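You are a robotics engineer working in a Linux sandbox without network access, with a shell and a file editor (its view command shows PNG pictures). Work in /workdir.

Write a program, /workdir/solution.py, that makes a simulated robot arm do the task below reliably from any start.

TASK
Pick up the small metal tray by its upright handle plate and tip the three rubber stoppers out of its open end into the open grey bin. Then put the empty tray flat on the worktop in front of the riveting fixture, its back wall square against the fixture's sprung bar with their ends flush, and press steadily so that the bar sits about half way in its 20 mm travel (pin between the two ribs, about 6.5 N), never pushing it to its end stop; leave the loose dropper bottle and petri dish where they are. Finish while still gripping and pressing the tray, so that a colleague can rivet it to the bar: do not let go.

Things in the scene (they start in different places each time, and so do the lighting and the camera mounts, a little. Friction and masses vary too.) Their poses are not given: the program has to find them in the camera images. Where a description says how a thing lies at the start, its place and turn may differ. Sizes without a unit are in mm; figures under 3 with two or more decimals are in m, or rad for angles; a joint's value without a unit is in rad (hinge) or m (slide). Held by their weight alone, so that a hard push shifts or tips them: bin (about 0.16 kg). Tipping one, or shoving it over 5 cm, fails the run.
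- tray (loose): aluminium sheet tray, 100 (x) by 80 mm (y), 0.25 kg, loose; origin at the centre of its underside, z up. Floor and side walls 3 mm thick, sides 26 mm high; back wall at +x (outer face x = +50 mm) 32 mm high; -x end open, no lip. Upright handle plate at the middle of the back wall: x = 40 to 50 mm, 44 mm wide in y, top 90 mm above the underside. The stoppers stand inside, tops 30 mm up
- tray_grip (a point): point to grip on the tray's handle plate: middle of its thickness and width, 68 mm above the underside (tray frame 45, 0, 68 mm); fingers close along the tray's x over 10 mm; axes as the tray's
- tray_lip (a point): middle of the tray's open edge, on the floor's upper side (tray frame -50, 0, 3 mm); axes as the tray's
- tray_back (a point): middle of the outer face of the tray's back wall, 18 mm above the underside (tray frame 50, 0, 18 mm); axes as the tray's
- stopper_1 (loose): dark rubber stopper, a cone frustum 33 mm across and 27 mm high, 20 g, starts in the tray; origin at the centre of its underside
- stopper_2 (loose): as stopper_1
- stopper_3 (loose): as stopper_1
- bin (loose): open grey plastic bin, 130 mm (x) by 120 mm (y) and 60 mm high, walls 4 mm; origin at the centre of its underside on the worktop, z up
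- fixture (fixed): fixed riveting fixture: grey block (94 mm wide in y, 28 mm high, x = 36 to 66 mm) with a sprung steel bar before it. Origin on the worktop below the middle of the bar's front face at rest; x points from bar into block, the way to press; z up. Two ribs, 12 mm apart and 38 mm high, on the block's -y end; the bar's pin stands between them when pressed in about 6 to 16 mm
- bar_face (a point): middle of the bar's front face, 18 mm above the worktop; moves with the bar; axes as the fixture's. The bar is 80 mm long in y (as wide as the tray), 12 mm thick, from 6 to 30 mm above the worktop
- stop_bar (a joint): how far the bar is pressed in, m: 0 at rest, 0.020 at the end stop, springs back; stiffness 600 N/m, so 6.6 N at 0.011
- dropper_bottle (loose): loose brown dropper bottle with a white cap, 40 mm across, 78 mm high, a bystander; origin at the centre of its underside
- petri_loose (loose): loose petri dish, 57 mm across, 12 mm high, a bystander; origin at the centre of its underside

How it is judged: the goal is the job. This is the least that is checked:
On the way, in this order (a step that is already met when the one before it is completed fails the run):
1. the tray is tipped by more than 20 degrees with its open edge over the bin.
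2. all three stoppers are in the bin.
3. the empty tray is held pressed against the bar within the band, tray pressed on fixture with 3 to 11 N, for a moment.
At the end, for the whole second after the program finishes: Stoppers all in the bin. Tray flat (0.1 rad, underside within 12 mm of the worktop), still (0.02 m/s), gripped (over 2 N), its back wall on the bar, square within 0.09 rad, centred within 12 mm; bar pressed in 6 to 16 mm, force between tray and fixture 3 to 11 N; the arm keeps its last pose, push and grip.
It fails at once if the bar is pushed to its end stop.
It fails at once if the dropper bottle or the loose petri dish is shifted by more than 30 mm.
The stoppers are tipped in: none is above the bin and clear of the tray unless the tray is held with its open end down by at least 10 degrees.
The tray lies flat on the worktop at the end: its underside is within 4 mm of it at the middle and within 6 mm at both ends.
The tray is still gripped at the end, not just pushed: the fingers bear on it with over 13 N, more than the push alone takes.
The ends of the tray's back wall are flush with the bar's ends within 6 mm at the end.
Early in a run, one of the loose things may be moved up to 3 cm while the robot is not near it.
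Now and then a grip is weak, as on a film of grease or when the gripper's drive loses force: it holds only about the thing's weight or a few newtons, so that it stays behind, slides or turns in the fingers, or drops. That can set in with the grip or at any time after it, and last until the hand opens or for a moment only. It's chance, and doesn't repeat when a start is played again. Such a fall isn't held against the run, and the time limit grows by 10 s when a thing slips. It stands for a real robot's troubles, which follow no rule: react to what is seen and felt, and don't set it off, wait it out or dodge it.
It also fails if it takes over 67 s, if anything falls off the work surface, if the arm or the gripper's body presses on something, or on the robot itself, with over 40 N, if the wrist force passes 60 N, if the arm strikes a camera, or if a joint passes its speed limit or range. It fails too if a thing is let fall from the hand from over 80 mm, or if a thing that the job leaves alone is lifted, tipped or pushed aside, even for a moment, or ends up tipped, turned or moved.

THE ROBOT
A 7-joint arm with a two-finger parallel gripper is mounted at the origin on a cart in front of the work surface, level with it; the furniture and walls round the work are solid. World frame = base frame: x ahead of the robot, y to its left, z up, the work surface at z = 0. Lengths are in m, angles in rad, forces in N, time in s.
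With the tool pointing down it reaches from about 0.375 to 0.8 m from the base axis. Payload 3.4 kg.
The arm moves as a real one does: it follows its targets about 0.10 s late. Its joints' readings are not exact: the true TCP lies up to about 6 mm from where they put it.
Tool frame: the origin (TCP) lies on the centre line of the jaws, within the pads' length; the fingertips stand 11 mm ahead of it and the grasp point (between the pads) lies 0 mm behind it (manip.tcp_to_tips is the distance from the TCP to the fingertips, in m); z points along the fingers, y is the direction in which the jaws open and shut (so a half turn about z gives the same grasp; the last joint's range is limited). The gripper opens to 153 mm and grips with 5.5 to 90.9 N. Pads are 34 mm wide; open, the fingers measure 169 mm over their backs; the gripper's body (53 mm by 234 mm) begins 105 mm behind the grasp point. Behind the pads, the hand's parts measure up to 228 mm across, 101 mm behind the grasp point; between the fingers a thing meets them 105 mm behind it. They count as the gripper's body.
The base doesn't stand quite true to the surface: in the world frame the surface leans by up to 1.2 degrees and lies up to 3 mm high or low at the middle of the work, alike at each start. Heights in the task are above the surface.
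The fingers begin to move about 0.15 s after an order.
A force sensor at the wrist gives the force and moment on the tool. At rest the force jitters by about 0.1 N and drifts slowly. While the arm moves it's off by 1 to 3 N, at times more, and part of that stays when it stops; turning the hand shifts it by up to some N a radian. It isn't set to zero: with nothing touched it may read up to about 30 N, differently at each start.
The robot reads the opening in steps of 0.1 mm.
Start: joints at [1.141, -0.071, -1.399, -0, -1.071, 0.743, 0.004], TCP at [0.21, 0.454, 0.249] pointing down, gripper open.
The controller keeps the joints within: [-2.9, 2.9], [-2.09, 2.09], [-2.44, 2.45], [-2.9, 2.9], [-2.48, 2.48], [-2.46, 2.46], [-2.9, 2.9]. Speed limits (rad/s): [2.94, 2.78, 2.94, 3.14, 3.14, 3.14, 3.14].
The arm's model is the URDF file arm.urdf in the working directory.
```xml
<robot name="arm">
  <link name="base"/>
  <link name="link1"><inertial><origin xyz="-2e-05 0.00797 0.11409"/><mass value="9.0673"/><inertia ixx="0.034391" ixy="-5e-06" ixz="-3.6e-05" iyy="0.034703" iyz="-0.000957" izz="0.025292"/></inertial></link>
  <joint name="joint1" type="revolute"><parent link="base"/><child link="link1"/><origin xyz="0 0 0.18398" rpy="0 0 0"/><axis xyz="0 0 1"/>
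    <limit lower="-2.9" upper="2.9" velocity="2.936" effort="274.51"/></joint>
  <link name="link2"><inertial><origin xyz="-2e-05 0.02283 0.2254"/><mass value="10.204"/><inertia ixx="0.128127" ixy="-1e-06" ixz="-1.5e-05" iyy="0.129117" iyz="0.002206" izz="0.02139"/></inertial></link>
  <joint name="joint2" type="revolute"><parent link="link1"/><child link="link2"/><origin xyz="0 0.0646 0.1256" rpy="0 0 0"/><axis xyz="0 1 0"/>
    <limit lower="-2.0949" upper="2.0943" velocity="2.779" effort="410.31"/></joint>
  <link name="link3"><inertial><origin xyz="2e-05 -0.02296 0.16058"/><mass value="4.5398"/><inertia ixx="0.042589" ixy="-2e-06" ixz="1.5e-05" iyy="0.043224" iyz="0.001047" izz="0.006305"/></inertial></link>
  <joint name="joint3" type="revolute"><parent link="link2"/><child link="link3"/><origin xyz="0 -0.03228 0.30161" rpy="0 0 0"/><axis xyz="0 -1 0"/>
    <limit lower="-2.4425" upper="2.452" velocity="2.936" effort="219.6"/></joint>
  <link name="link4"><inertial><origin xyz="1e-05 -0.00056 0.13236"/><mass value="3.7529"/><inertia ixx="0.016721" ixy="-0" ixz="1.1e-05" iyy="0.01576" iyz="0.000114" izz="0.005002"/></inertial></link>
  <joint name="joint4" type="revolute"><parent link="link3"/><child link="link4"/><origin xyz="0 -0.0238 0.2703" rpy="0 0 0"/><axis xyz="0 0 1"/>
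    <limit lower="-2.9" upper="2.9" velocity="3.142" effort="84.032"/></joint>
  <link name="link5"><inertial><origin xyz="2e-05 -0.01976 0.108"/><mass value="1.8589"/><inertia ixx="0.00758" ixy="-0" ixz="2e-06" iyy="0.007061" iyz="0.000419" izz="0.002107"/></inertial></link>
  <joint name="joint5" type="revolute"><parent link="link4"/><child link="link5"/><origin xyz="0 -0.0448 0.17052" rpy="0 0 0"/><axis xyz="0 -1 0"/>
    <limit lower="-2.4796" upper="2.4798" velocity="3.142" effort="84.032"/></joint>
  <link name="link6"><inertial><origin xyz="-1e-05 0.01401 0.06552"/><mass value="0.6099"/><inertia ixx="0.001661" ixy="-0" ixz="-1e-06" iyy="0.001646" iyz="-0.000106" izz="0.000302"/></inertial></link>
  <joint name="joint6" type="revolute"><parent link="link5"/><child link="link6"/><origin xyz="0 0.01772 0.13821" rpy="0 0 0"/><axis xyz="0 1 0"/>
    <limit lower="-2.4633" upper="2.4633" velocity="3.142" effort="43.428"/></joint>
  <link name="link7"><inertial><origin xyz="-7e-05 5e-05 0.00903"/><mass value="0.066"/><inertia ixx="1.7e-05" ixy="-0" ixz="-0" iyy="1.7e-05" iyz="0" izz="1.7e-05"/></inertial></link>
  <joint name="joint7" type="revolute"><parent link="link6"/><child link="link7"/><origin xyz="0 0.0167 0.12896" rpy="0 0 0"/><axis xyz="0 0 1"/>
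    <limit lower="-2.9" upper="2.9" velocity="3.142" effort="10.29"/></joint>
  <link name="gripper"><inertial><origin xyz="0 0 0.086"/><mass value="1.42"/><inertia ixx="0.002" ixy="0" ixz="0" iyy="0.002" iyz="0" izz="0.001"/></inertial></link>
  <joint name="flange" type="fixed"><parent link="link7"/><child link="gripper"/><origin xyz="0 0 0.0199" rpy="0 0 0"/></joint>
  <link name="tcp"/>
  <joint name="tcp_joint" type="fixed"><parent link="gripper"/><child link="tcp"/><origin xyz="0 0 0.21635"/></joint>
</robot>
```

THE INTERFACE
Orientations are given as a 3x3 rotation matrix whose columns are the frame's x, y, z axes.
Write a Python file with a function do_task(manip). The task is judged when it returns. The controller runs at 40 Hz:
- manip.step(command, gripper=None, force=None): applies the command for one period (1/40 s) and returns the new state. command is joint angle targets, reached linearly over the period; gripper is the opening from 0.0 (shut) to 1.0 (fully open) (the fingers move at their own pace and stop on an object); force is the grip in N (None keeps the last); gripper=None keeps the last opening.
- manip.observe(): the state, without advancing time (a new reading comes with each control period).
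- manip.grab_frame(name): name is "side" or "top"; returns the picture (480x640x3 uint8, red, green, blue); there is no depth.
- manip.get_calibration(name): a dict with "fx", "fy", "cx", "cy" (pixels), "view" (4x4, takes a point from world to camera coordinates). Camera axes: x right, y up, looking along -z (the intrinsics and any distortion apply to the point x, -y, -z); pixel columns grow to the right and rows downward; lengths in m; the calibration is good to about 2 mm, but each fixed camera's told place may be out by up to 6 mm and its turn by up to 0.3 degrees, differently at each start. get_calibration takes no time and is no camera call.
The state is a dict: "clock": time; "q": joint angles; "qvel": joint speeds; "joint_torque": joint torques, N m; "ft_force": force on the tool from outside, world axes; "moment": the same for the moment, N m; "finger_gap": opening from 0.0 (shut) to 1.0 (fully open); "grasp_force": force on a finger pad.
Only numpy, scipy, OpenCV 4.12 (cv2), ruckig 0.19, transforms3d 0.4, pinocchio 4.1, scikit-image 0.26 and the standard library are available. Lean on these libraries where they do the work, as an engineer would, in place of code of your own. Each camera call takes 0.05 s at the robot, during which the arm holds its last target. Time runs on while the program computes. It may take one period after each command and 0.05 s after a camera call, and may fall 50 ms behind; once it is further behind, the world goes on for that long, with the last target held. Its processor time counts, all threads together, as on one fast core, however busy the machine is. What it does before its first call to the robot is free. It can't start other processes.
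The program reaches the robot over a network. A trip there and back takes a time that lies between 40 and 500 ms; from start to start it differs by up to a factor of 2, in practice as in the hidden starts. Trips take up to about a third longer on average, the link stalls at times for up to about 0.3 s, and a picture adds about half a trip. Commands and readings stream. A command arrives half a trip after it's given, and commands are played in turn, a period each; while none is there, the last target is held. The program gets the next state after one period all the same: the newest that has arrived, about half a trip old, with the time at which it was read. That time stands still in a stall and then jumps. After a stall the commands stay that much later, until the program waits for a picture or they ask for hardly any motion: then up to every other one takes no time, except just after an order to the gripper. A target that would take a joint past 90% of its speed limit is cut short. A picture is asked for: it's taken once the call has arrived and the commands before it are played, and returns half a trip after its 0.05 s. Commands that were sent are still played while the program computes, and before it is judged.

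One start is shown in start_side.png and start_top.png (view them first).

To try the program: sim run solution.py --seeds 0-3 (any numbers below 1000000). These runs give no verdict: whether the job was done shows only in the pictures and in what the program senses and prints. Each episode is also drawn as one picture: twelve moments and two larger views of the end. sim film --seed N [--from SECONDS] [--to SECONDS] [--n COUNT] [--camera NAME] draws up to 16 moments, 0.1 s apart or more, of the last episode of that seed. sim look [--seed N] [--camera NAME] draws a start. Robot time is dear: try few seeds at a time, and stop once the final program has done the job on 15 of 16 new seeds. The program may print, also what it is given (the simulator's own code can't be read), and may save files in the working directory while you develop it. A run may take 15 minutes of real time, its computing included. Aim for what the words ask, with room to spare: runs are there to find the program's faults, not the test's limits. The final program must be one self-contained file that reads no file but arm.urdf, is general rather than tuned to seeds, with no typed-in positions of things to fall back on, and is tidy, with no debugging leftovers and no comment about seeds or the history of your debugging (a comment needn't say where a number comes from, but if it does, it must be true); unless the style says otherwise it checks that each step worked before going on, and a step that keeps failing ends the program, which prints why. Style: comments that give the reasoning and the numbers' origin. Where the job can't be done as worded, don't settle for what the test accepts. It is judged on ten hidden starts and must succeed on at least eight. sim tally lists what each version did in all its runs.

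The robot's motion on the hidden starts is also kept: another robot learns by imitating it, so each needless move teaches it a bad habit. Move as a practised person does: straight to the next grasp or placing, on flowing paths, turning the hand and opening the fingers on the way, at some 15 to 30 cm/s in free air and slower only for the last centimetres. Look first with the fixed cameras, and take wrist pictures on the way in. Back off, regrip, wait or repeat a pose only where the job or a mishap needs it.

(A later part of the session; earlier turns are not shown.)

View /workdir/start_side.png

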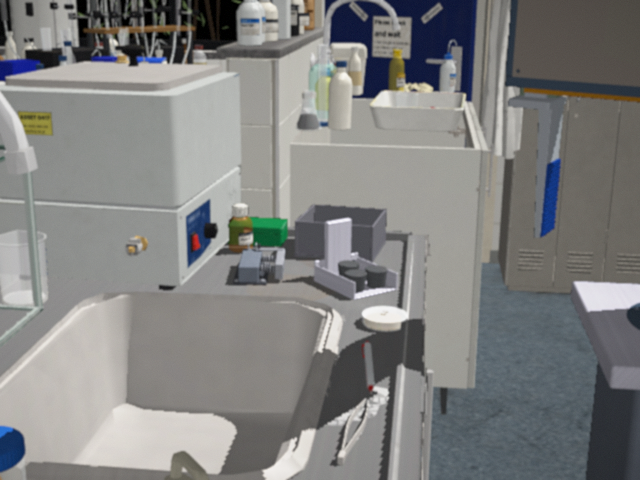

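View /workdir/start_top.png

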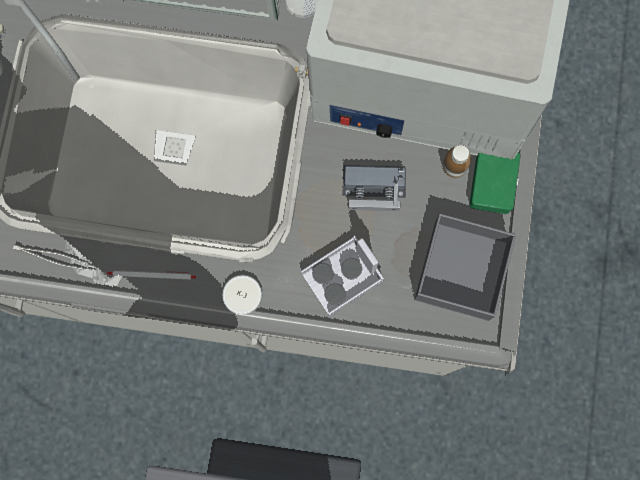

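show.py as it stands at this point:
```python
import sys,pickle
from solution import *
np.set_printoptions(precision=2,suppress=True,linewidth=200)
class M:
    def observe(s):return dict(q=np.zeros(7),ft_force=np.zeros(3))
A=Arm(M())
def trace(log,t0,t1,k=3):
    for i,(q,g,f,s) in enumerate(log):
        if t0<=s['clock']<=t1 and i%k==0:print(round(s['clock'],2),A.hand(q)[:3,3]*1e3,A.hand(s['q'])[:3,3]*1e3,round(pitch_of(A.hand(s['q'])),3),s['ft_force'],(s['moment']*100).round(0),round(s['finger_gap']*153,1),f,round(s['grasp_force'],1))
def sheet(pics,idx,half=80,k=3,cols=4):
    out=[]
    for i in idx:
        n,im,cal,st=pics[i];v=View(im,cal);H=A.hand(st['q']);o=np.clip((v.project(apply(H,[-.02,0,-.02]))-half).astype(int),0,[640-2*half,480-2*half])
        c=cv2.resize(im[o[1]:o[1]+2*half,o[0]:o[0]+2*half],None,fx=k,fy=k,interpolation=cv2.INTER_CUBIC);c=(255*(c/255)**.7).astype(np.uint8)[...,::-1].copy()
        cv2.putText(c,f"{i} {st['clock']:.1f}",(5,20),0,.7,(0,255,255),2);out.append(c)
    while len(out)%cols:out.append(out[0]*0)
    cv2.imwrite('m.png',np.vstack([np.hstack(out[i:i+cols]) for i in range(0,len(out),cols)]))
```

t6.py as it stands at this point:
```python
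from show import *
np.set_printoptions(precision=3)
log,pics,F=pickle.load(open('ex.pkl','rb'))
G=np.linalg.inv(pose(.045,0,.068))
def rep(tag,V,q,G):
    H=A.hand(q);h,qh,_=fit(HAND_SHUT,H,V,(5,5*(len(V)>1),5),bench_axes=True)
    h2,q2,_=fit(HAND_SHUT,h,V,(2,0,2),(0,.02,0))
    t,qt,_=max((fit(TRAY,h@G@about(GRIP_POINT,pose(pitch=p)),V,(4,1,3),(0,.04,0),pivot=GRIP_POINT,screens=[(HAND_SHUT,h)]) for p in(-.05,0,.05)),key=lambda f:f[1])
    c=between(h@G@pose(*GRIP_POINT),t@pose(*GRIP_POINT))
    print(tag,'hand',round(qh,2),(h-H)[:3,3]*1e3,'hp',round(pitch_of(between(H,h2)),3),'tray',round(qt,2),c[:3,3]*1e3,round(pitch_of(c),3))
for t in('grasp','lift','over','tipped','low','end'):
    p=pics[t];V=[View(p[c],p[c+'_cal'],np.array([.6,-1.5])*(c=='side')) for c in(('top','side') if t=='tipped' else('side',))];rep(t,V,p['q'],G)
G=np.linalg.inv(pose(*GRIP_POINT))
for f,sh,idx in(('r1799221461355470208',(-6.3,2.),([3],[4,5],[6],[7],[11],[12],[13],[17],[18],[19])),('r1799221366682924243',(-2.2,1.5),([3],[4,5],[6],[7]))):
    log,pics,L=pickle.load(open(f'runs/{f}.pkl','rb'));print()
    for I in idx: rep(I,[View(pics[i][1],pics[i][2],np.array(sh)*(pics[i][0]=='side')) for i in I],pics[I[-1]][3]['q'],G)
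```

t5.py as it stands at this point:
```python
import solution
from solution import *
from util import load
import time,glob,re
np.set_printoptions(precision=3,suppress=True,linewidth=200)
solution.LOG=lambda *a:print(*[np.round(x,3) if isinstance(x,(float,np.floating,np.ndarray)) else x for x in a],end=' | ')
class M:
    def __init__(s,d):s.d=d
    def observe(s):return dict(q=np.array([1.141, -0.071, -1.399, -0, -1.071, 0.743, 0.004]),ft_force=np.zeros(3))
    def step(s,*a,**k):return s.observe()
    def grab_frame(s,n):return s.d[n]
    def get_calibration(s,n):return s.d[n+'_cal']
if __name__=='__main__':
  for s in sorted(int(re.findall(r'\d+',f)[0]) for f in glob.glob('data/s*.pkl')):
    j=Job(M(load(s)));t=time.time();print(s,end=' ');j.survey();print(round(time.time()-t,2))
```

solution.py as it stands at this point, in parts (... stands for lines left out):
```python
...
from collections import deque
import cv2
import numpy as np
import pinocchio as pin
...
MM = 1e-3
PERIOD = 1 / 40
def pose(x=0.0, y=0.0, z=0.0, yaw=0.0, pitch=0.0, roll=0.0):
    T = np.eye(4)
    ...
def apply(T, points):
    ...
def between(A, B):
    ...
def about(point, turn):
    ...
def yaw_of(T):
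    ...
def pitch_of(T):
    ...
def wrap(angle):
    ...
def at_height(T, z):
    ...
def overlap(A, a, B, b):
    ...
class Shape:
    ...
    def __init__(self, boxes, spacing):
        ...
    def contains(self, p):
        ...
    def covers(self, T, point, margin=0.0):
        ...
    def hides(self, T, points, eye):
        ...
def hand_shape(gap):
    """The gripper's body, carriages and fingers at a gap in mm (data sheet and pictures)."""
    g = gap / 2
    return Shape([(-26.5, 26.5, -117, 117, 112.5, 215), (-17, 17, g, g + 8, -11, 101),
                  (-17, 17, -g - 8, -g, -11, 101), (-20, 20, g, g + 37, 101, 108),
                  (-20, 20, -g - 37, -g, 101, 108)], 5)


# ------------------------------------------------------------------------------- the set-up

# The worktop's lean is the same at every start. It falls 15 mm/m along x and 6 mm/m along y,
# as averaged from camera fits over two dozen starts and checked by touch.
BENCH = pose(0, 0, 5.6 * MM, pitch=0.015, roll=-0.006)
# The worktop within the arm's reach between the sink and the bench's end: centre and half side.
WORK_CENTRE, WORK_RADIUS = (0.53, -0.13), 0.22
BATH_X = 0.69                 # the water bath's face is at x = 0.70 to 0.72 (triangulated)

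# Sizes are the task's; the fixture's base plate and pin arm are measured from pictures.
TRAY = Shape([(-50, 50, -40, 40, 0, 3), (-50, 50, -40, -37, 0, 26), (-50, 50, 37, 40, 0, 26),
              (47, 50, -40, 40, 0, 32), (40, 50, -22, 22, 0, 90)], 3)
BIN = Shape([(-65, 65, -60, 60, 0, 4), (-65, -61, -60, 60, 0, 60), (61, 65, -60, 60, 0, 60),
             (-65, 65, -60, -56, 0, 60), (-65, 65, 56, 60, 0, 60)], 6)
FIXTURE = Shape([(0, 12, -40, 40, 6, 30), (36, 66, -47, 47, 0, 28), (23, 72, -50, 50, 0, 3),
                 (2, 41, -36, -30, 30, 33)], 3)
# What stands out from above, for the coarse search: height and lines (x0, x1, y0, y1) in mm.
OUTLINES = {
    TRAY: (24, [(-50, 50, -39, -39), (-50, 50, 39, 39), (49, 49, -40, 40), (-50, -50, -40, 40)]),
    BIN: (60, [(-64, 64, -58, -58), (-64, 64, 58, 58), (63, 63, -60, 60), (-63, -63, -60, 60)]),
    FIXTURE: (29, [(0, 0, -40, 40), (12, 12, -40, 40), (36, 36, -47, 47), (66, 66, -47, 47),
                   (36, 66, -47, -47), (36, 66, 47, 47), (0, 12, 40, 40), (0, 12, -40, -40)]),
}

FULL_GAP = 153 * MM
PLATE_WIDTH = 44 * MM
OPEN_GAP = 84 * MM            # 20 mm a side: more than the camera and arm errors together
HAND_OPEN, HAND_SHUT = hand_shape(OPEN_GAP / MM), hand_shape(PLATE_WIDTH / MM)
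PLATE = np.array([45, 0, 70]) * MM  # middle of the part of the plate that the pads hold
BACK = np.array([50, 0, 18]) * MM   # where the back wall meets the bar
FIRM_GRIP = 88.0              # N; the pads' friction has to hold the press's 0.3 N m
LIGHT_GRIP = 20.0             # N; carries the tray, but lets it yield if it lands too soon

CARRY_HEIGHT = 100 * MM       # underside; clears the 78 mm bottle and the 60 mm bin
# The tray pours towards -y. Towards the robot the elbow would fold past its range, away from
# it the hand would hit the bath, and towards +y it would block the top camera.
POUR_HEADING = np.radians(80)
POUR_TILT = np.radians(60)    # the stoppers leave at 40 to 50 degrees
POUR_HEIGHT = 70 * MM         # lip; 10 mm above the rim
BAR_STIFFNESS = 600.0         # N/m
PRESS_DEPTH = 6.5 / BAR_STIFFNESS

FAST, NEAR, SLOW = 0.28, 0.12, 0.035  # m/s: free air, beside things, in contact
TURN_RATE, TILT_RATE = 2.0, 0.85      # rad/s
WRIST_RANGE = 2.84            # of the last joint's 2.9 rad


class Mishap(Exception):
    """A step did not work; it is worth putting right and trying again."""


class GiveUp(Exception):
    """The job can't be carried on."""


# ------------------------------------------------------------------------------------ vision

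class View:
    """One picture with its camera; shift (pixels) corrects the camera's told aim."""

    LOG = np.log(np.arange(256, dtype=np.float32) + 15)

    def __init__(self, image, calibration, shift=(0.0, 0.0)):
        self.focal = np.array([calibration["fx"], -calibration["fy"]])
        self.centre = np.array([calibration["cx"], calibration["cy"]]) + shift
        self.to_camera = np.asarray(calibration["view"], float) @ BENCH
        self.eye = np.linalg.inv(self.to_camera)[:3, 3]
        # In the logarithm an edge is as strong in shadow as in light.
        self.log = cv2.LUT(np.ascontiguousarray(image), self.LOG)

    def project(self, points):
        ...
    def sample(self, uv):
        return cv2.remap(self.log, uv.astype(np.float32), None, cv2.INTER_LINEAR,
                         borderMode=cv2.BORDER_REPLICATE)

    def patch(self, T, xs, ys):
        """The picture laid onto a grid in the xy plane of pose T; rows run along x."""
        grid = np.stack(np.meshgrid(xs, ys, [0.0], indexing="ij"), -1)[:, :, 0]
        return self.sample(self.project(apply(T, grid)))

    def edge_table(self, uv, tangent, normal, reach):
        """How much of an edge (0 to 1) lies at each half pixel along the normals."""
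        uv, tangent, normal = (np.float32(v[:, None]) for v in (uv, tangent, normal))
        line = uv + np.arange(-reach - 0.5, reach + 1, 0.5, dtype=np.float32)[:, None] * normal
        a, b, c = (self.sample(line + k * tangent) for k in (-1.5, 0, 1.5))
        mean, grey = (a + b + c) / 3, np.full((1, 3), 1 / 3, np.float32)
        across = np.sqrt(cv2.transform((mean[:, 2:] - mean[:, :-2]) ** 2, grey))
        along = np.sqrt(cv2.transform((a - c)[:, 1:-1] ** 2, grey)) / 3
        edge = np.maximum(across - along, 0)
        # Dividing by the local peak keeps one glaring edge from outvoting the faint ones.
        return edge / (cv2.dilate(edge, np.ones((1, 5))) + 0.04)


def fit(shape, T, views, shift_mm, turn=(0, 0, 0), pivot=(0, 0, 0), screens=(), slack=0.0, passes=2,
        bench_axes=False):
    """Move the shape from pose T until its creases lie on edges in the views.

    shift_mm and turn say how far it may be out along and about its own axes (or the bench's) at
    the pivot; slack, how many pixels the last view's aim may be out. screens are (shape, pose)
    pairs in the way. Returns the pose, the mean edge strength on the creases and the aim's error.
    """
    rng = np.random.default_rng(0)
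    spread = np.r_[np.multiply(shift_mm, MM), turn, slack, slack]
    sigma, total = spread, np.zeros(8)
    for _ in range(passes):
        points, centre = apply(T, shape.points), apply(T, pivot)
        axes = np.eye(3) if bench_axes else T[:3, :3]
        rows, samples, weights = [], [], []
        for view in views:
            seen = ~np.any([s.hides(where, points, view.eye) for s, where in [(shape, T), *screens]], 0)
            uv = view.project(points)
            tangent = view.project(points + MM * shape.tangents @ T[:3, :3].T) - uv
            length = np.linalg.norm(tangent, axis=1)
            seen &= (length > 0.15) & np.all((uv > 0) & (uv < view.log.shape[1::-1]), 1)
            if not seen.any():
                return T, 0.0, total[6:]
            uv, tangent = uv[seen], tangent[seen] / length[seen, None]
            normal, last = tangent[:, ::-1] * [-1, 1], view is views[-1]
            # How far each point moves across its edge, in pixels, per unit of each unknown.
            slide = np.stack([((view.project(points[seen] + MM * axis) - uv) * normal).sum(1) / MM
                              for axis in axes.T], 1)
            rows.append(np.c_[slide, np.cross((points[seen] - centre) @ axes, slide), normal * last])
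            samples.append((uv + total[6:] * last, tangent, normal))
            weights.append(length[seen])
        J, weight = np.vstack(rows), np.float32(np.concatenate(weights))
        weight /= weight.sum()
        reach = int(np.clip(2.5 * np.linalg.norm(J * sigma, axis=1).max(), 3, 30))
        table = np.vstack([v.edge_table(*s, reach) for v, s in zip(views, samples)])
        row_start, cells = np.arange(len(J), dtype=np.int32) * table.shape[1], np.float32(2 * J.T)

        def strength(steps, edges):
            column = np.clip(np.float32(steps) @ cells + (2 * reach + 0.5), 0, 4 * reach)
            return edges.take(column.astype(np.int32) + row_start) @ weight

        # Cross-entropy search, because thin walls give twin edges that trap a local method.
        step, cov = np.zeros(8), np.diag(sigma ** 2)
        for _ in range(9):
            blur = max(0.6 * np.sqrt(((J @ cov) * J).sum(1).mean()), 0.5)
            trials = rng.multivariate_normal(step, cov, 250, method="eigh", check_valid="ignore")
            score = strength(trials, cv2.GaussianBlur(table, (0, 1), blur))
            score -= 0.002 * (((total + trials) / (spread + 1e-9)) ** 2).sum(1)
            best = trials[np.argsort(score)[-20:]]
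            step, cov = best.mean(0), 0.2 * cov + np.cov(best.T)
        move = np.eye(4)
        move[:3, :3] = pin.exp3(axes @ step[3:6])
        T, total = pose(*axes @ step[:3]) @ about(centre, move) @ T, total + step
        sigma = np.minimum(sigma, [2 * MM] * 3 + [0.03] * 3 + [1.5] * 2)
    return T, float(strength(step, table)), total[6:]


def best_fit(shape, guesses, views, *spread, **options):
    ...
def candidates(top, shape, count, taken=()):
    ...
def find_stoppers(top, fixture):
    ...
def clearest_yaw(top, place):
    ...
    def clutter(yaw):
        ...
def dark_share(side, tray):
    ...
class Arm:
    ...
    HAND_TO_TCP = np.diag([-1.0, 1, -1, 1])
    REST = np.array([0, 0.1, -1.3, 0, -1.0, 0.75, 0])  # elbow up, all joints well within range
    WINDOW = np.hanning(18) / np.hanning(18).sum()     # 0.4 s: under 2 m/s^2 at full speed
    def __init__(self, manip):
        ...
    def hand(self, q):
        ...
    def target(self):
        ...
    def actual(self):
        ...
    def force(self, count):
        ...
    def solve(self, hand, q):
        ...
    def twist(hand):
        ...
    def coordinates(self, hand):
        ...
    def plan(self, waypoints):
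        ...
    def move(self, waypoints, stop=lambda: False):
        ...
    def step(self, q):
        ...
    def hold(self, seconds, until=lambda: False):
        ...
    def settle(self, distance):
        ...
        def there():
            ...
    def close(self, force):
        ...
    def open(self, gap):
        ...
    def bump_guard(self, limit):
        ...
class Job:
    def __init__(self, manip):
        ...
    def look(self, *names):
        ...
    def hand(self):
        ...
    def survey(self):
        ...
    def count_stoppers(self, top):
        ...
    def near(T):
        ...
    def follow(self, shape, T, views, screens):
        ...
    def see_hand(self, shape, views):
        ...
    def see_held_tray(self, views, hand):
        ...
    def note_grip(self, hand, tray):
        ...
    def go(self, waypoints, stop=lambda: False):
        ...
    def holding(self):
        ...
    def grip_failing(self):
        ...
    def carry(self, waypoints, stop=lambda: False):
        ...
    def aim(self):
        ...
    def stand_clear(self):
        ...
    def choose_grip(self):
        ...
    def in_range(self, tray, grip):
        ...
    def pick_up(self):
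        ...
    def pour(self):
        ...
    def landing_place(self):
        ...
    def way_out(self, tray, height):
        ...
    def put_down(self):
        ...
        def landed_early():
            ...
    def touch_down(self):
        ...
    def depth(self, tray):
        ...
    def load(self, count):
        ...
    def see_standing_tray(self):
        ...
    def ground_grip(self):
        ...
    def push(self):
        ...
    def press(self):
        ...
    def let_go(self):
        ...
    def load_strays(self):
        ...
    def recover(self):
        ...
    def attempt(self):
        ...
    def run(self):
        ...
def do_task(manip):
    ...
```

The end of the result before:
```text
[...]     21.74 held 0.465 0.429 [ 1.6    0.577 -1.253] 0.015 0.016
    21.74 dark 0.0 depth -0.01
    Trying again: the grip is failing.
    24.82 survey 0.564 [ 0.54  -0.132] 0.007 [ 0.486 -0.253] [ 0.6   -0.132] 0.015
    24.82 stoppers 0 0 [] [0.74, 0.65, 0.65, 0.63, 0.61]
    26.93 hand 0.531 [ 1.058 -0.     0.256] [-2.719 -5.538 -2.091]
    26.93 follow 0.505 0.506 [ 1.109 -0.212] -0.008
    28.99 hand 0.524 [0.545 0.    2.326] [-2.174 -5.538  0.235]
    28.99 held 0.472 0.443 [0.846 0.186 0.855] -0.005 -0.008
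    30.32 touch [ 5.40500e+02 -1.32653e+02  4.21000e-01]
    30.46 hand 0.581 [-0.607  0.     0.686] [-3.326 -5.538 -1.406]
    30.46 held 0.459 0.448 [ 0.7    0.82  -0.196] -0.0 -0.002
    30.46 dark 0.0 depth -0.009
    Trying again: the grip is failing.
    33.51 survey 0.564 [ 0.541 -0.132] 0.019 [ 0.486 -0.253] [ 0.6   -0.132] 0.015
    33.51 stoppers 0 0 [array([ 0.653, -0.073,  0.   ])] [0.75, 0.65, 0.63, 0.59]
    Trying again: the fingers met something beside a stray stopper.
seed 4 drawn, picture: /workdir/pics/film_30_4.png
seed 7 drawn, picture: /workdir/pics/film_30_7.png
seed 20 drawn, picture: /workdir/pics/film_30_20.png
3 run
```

```bash
cd /workdir; ls -t runs | head -3; cat > t7.py <<'E'
from show import *
import solution,glob,t1
solution.LOG=lambda *a:None
from t5 import M as MM_
solution.LOG=lambda *a:None
np.set_printoptions(precision=3)
out=[]
for f in('r1799221744047861366','r1799221743631296968'):
    log,pics,L=pickle.load(open(f'runs/{f}.pkl','rb'))
    j=Job(MM_({'top':pics[0][1],'top_cal':pics[0][2],'side':pics[1][1],'side_cal':pics[1][2]}));j.survey();print(f,j.side_shift)
    V=lambda i:View(pics[i][1],pics[i][2],j.side_shift*(pics[i][0]=='side'))
    for i in(1,2,3):
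        b=best_fit(BIN,j.near(j.bin),[V(i)],(6,6,0),(0,0,.08));print('bin',i,(b[0]-j.bin)[:2,3]*1e3,b[1])
    T0=j.tray
    j.manip.d={'top':pics[7][1],'top_cal':pics[7][2],'side':pics[8][1],'side_cal':pics[8][2]};j.survey();print(j.side_shift)
    for i,T in((1,T0),(2,T0),(8,j.tray),(9,j.tray),(10,pose(z=.028)@j.tray),(11,j.fixture@pose(-.06)),(6,j.fixture@pose(-.063))):
        v=V(i);t,q,_=max((fit(TRAY,T@about(PLATE,pose(pitch=p)),[v],(3,0,3),(0,.04,0),pivot=PLATE) for p in(-.03,0,.03)),key=lambda f:f[1])
        print(i,round(q,2),(t@pose(*PLATE)-T@pose(*PLATE))[:3,3]*1e3,round(pitch_of(t),3))
        if i in(8,9,10,6):
            o=(v.project(apply(T,[0,0,.035]))-[48,45]).astype(int);im=cv2.resize(pics[i][1][o[1]:o[1]+90,o[0]:o[0]+96],None,fx=5,fy=5,interpolation=cv2.INTER_CUBIC)
            t1.draw(v,TRAY,t,im,0,5,o);out.append(im[...,::-1])
cv2.imwrite('m.png',np.vstack([np.hstack(out[:4]),np.hstack(out[4:])]))
E
python t7.py
```

View /workdir/m.png

View /workdir/pics/film_30_20.png

```text
r1799221744047861366.pkl
r1799221743631296968.pkl
r1799221461355470208.pkl
r1799221744047861366 [-6.383  3.264]
bin 1 [0.068 2.296] 0.5670310854911804
bin 2 [17.547 -5.899] 0.4688776433467865
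bin 3 [17.551 -9.361] 0.40560996532440186
[-6.383  4.433]
1 0.49 [0.14  0.379 1.602] 0.024
2 0.53 [-0.499 -1.352  4.424] 0.007
8 0.51 [ 0.395 -0.051 -0.219] 0.002
9 0.48 [ 0.324 -0.042  2.779] 0.008
10 0.42 [ 2.484 -0.322  8.308] 0.003
11 0.42 [-0.06   0.01   3.496] 0.007
6 0.41 [-0.495  0.08   3.545] 0.027
r1799221743631296968 [-0.446 -1.665]
bin 1 [-2.517 18.328] 0.5928783416748047
bin 2 [-17.242   9.915] 0.4487096965312958
bin 3 [-17.988   8.302] 0.5036107897758484
[-0.446  1.245]
1 0.65 [-0.786 -0.076  3.731] 0.012
2 0.56 [-0.199 -0.019  2.875] 0.021
8 0.6 [ 0.393 -0.034  0.088] 0.006
9 0.47 [-0.478  0.041  0.861] -0.008
10 0.4 [ 3.358 -0.286  6.38 ] 0.03
11 0.4 [ 0.45  -0.046  1.53 ] 0.031
6 0.4 [ 2.949 -0.3    2.171] 0.021
```

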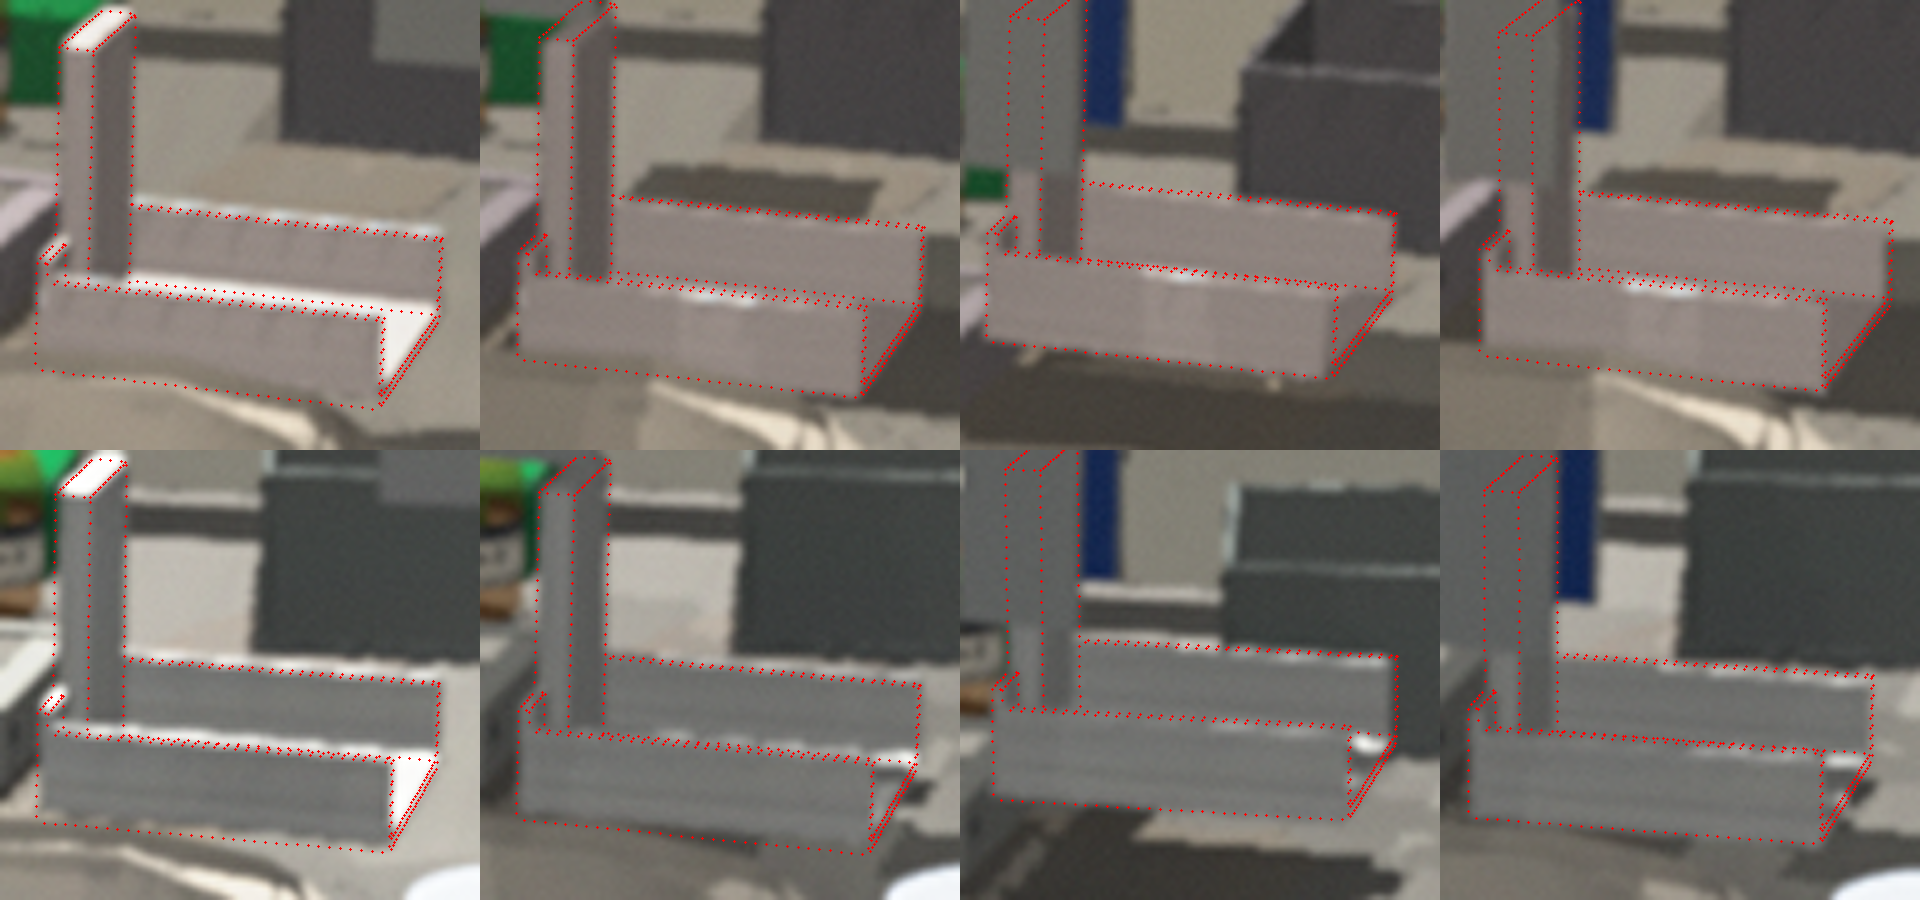

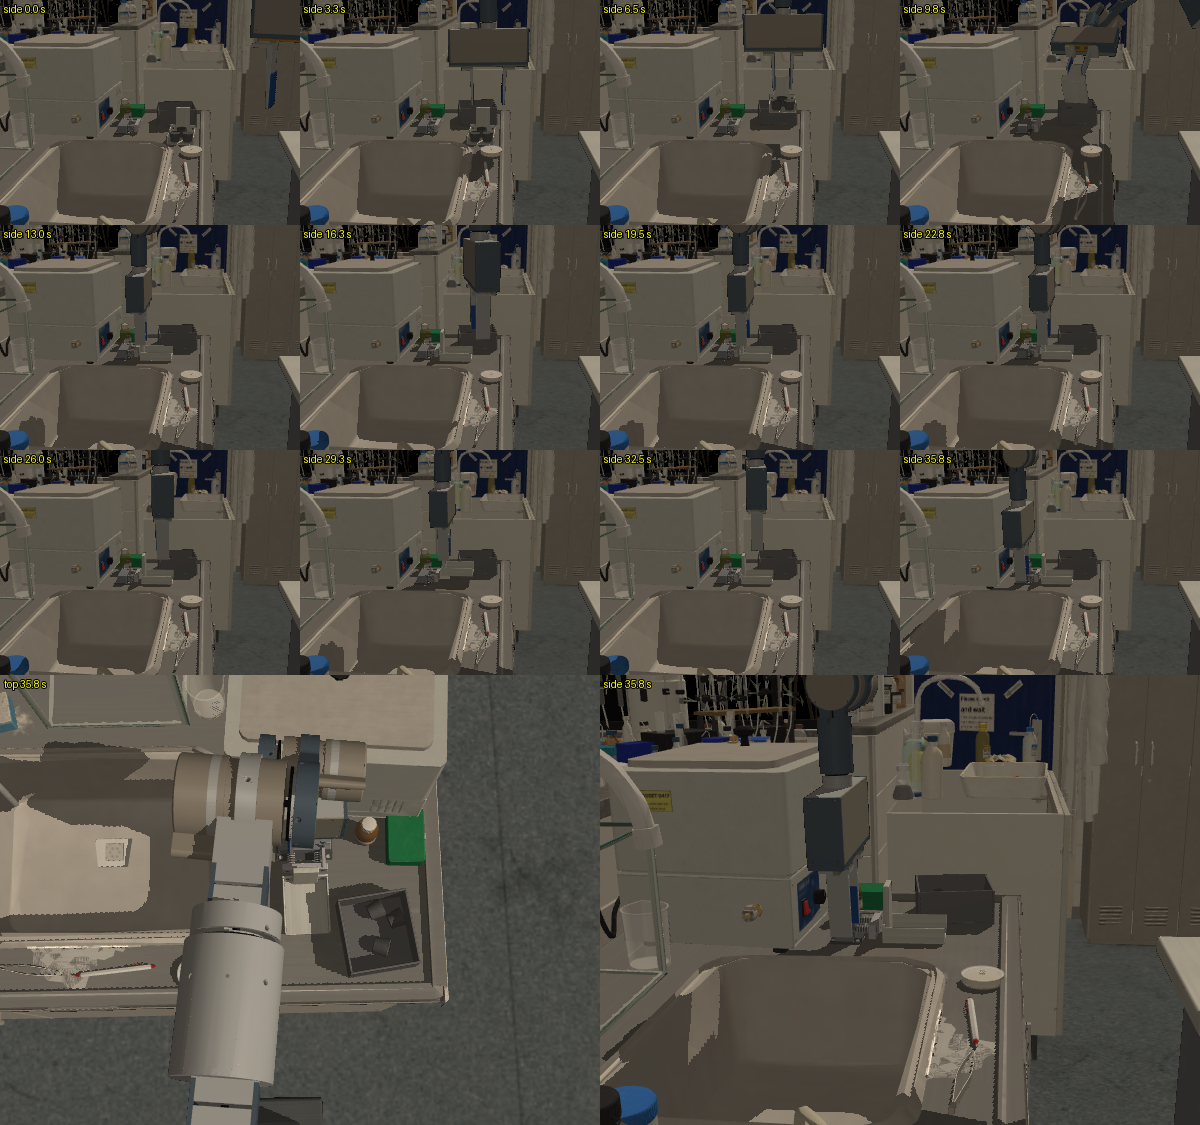

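```bash
cd /workdir; cat > ed.py <<'E'
class Ed:
    def __init__(s,f='solution.py'):s.f=f;s.s=open(f).read()
    def rep(s,a,b):
        assert s.s.count(a)==1,(s.s.count(a),a); s.s=s.s.replace(a,b)
    def span(s,a,b,new):
        i=s.s.index(a);j=s.s.index(b,i);s.s=s.s[:i]+new+s.s[j:]
    def save(s):open(s.f,'w').write(s.s)
E
python - <<'E'
from ed import *
e=Ed()
e.rep('''    LOG = np.log(np.arange(256, dtype=np.float32) + 15)

''','')
e.rep('''        # In the logarithm an edge is as strong in shadow as in light.
        self.log = cv2.LUT(np.ascontiguousarray(image), self.LOG)
''','''        self.image = np.float32(image) + 15  # the offset keeps noise in black from looking like contrast
''')
e.rep("cv2.remap(self.log,","cv2.remap(self.image,")
e.rep("view.log.shape","view.image.shape")
e.rep('''        """The picture laid onto a grid in the xy plane of pose T; rows run along x."""''','''        """Log brightness, in which shadow keeps contrast, on a grid in the xy plane of pose T."""''')
e.rep("return self.sample(self.project(apply(T, grid)))","return np.log(self.sample(self.project(apply(T, grid))))")
e.rep('''        # Dividing by the local peak keeps one glaring edge from outvoting the faint ones.
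        return edge / (cv2.dilate(edge, np.ones((1, 5))) + 0.04)''','''        # Dividing by the local peak keeps one glaring edge from outvoting the faint ones; a step
        # of 4% of the brightness per pixel counts half.
        brightness = cv2.blur(cv2.transform(mean[:, 1:-1], grey), (13, 1))
        return edge / (cv2.dilate(edge, np.ones((1, 5))) + 0.04 * brightness)''')
e.save()
E
cat > t8.py <<'E'
from t5 import *
solution.LOG=lambda *a:None
rows=[];tilt={};import pickle;P={}
for s in sorted(int(re.findall(r'\d+',f)[0]) for f in glob.glob('data/s*.pkl')):
    d=load(s);j=Job(M(d));j.survey();V=[View(d[c],d[c+'_cal'],j.side_shift*(c=='side')) for c in('top','side')];r=[];o_=[]
    P[s]=(j.tray,j.bin,j.fixture)
    for n,sh,T,pv in(('tray',TRAY,j.tray,(0,0,.02)),('bin',BIN,j.bin,(0,0,.03)),('fixture',FIXTURE,j.fixture,(.035,0,.02))):
        T2,q,o=fit(sh,T,V,(2,2,0),(0,0,.02),slack=2.5);p=apply(T,pv);r.append([p[0],p[1],-(o[1]+j.side_shift[1])*np.linalg.norm(p-V[1].eye)/899/.96]);o_+= [o.round(1),((T2-T)[:2,3]*1e3).round(1),round(q,2)]
        T2=fit(sh,T,V,(2,2,0),(.03,.03,.02),pivot=pv,slack=2)[0];tilt.setdefault(n,[]).append(-T2[:2,2])
    rows.append(r);print(s,round(np.degrees(yaw_of(j.tray))),*o_)
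pickle.dump(P,open('poses.pkl','wb'))
R=np.array(rows);D=(R-R.mean(1,keepdims=True)).reshape(-1,3)
c=np.linalg.lstsq(D[:,:2],D[:,2],rcond=None)[0];print('slope',c*1e3,'res mm',(D[:,2]-D[:,:2]@c).std()*1e3,'mean',R.mean((0,1))*1e3)
for n in tilt:print(n,np.mean(tilt[n],0)*1e3,np.std(tilt[n],0)*1e3)
E
export OMP_NUM_THREADS=1; python t8.py; python t7.py;  python t6.py
```

```text
0 -61 [ 0.1 -0.5] [ 0.1 -0.2] 0.53 [-0.2 -1. ] [0. 0.] 0.63 [-0.1 -0.4] [-0.   0.1] 0.58
1 -48 [-1.  0.] [ 0.  -0.1] 0.56 [-0.6  2.1] [0. 0.] 0.6 [-0.1 -0. ] [-0. -0.] 0.51
2 -33 [-0. -0.] [0.  0.1] 0.58 [-0.4  0.6] [-0.1 -0.2] 0.58 [0.2 0.7] [ 0.1 -0. ] 0.56
3 -5 [ 0.8 -0.2] [-0.  0.] 0.59 [1.  1.9] [-0.   0.2] 0.64 [0.1 1.9] [ 0.1 -0. ] 0.5
4 70 [-0.2 -0.1] [ 0.1 -0.1] 0.62 [-0.1  0.4] [-0.  0.] 0.65 [0.  0.4] [0.1 0.1] 0.52
5 -81 [-0.7 -0.1] [-0.1  0.1] 0.58 [-0.7  2.4] [-0.  -0.1] 0.66 [0.2 1.1] [0.1 0.2] 0.59
6 -95 [-0.5  1.1] [0.1 0.1] 0.52 [0.4 0.5] [-0.  -0.1] 0.59 [-0.1 -0. ] [0.  0.1] 0.53
7 5 [ 0.1 -0.1] [-0.2  0.9] 0.63 [0.2 2.4] [-0.1 -0.1] 0.68 [0.3 1. ] [0. 0.] 0.55
8 68 [ 0.1 -0.1] [-0.1 -0.1] 0.6 [-0.2  2.7] [0.  0.2] 0.63 [0.1 0.9] [ 0. -0.] 0.52
9 38 [-0.7  0.1] [-0.  -0.1] 0.53 [-0.5  1.1] [0.1 0.3] 0.63 [ 0.1 -0.1] [ 0.1 -0.1] 0.5
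10 -28 [ 1.  -0.1] [-0.2 -0.2] 0.59 [-0.2  1.5] [-0.   0.1] 0.6 [0.2 1.1] [0.1 0.1] 0.47
11 -106 [0.2 0.2] [0.1 0. ] 0.54 [0.7 1. ] [0.2 0. ] 0.55 [0.1 1.3] [-0.   0.1] 0.53
12 82 [-0.7  0.2] [ 0.  -0.2] 0.63 [-1.2 -0.1] [-0.1  0.1] 0.7 [ 0.2 -1. ] [-0.   0.1] 0.58
13 163 [-0.4 -0.1] [ 0.  -0.1] 0.58 [-1.6  2.7] [0.2 0.1] 0.61 [0.  1.2] [0.1 0. ] 0.55
20 -92 [-0.8 -0. ] [-0.   0.1] 0.57 [-0.2  0.4] [0.  0.1] 0.56 [0.  0.1] [0.1 0.1] 0.53
21 -169 [-0.7 -0.2] [0.1 0.1] 0.6 [-1.4  2.4] [-0.3 -0.1] 0.64 [0.2 1.3] [0.1 0.2] 0.57
23 -21 [ 0.5 -0.2] [-0.   0.1] 0.65 [-0.4  0.4] [0.1 0.3] 0.57 [-0.1  0.8] [-0.1  0. ] 0.57
24 129 [-2.1 -0. ] [ 0.  -0.1] 0.56 [-0.1  0.3] [-0.1  0.3] 0.62 [ 0.  -1.4] [ 0.  -0.1] 0.51
25 -103 [ 0.  -0.1] [-0.  -0.1] 0.56 [0.2 1. ] [0.1 0.1] 0.6 [-0.  0.] [-0.   0.1] 0.52
28 138 [-0.6 -0. ] [-0.  0.] 0.55 [-0.   1.9] [ 0.1 -0.1] 0.67 [0.1 0.6] [-0.1  0.1] 0.55
30 -52 [ 0.2 -0. ] [ 0.2 -0. ] 0.59 [1.4 1. ] [0.2 0.2] 0.6 [-0.2  1.2] [-0.1 -0.1] 0.53
44 8 [-0.4 -0.1] [0.1 0.1] 0.59 [-0.4  0.8] [0.1 0. ] 0.58 [0. 0.] [-0. -0.] 0.48
52 -1 [0.1 0. ] [0.1 0.1] 0.65 [ 0.8 -0.4] [0.1 0.1] 0.57 [-0.1 -0. ] [-0. -0.] 0.56
56 41 [-0.5  0.1] [0. 0.] 0.6 [-0.5  0.4] [-0.1 -0. ] 0.57 [-0.1  0.6] [-0.1  0. ] 0.53
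slope [-4.024  8.721] res mm 0.8633642632754469 mean [ 533.695 -142.227   -0.098]
tray [-2.175 -1.274] [6.669 7.436]
bin [-1.732  0.505] [ 3.963 11.158]
fixture [ 4.092 -0.256] [6.711 8.924]
r1799221744047861366 [-6.271  3.088]
bin 1 [-0.136  0.628] 0.5484232306480408
bin 2 [17.682 -7.219] 0.45927003026008606
bin 3 [17.847 -9.37 ] 0.4006330966949463
[-6.271  4.304]
1 0.51 [0.121 0.326 1.783] 0.025
2 0.52 [-0.236 -0.638  4.194] 0.017
8 0.51 [ 0.646 -0.086  0.167] -0.002
9 0.48 [ 0.85  -0.113  2.968] 0.009
10 0.43 [ 3.604 -0.478  8.058] 0.006
11 0.42 [-0.136  0.022  3.417] 0.006
6 0.4 [-0.248  0.041  2.884] 0.034
r1799221743631296968 [-0.103 -1.622]
bin 1 [-2.153 18.037] 0.5866440534591675
bin 2 [-17.196   8.849] 0.45413950085639954
bin 3 [-17.589   8.163] 0.5045791864395142
[-0.103  1.008]
1 0.65 [-0.004 -0.     3.255] 0.015
2 0.56 [0.464 0.045 2.703] 0.02
8 0.61 [ 0.862 -0.073 -0.323] 0.008
9 0.47 [ 0.617 -0.052  2.656] 0.019
10 0.4 [ 3.393 -0.289  6.445] 0.022
11 0.4 [ 1.034 -0.108  1.524] 0.026
6 0.41 [ 3.332 -0.349  1.507] 0.024
Traceback (most recent call last):
  File "/workdir/t6.py", line 12, in <module>
    p=pics[t];V=[View(p[c],p[c+'_cal'],np.array([.6,-1.5])*(c=='side')) for c in(('top','side') if t=='tipped' else('side',))];rep(t,V,p['q'],G)
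                                                                                                                               ~~~^^^^^^^^^^^^^^
  File "/workdir/t6.py", line 8, in rep
    t,qt,_=max((fit(TRAY,h@G@about(GRIP_POINT,pose(pitch=p)),V,(4,1,3),(0,.04,0),pivot=GRIP_POINT,screens=[(HAND_SHUT,h)]) for p in(-.05,0,.05)),key=lambda f:f[1])
           ~~~^^^^^^^^^^^^^^^^^^^^^^^^^^^^^^^^^^^^^^^^^^^^^^^^^^^^^^^^^^^^^^^^^^^^^^^^^^^^^^^^^^^^^^^^^^^^^^^^^^^^^^^^^^^^^^^^^^^^^^^^^^^^^^^^^^^^^^^^^^^^^^^^^^^^^
  File "/workdir/t6.py", line 8, in <genexpr>
    t,qt,_=max((fit(TRAY,h@G@about(GRIP_POINT,pose(pitch=p)),V,(4,1,3),(0,.04,0),pivot=GRIP_POINT,screens=[(HAND_SHUT,h)]) for p in(-.05,0,.05)),key=lambda f:f[1])
                                   ^^^^^^^^^^
NameError: name 'GRIP_POINT' is not defined
```

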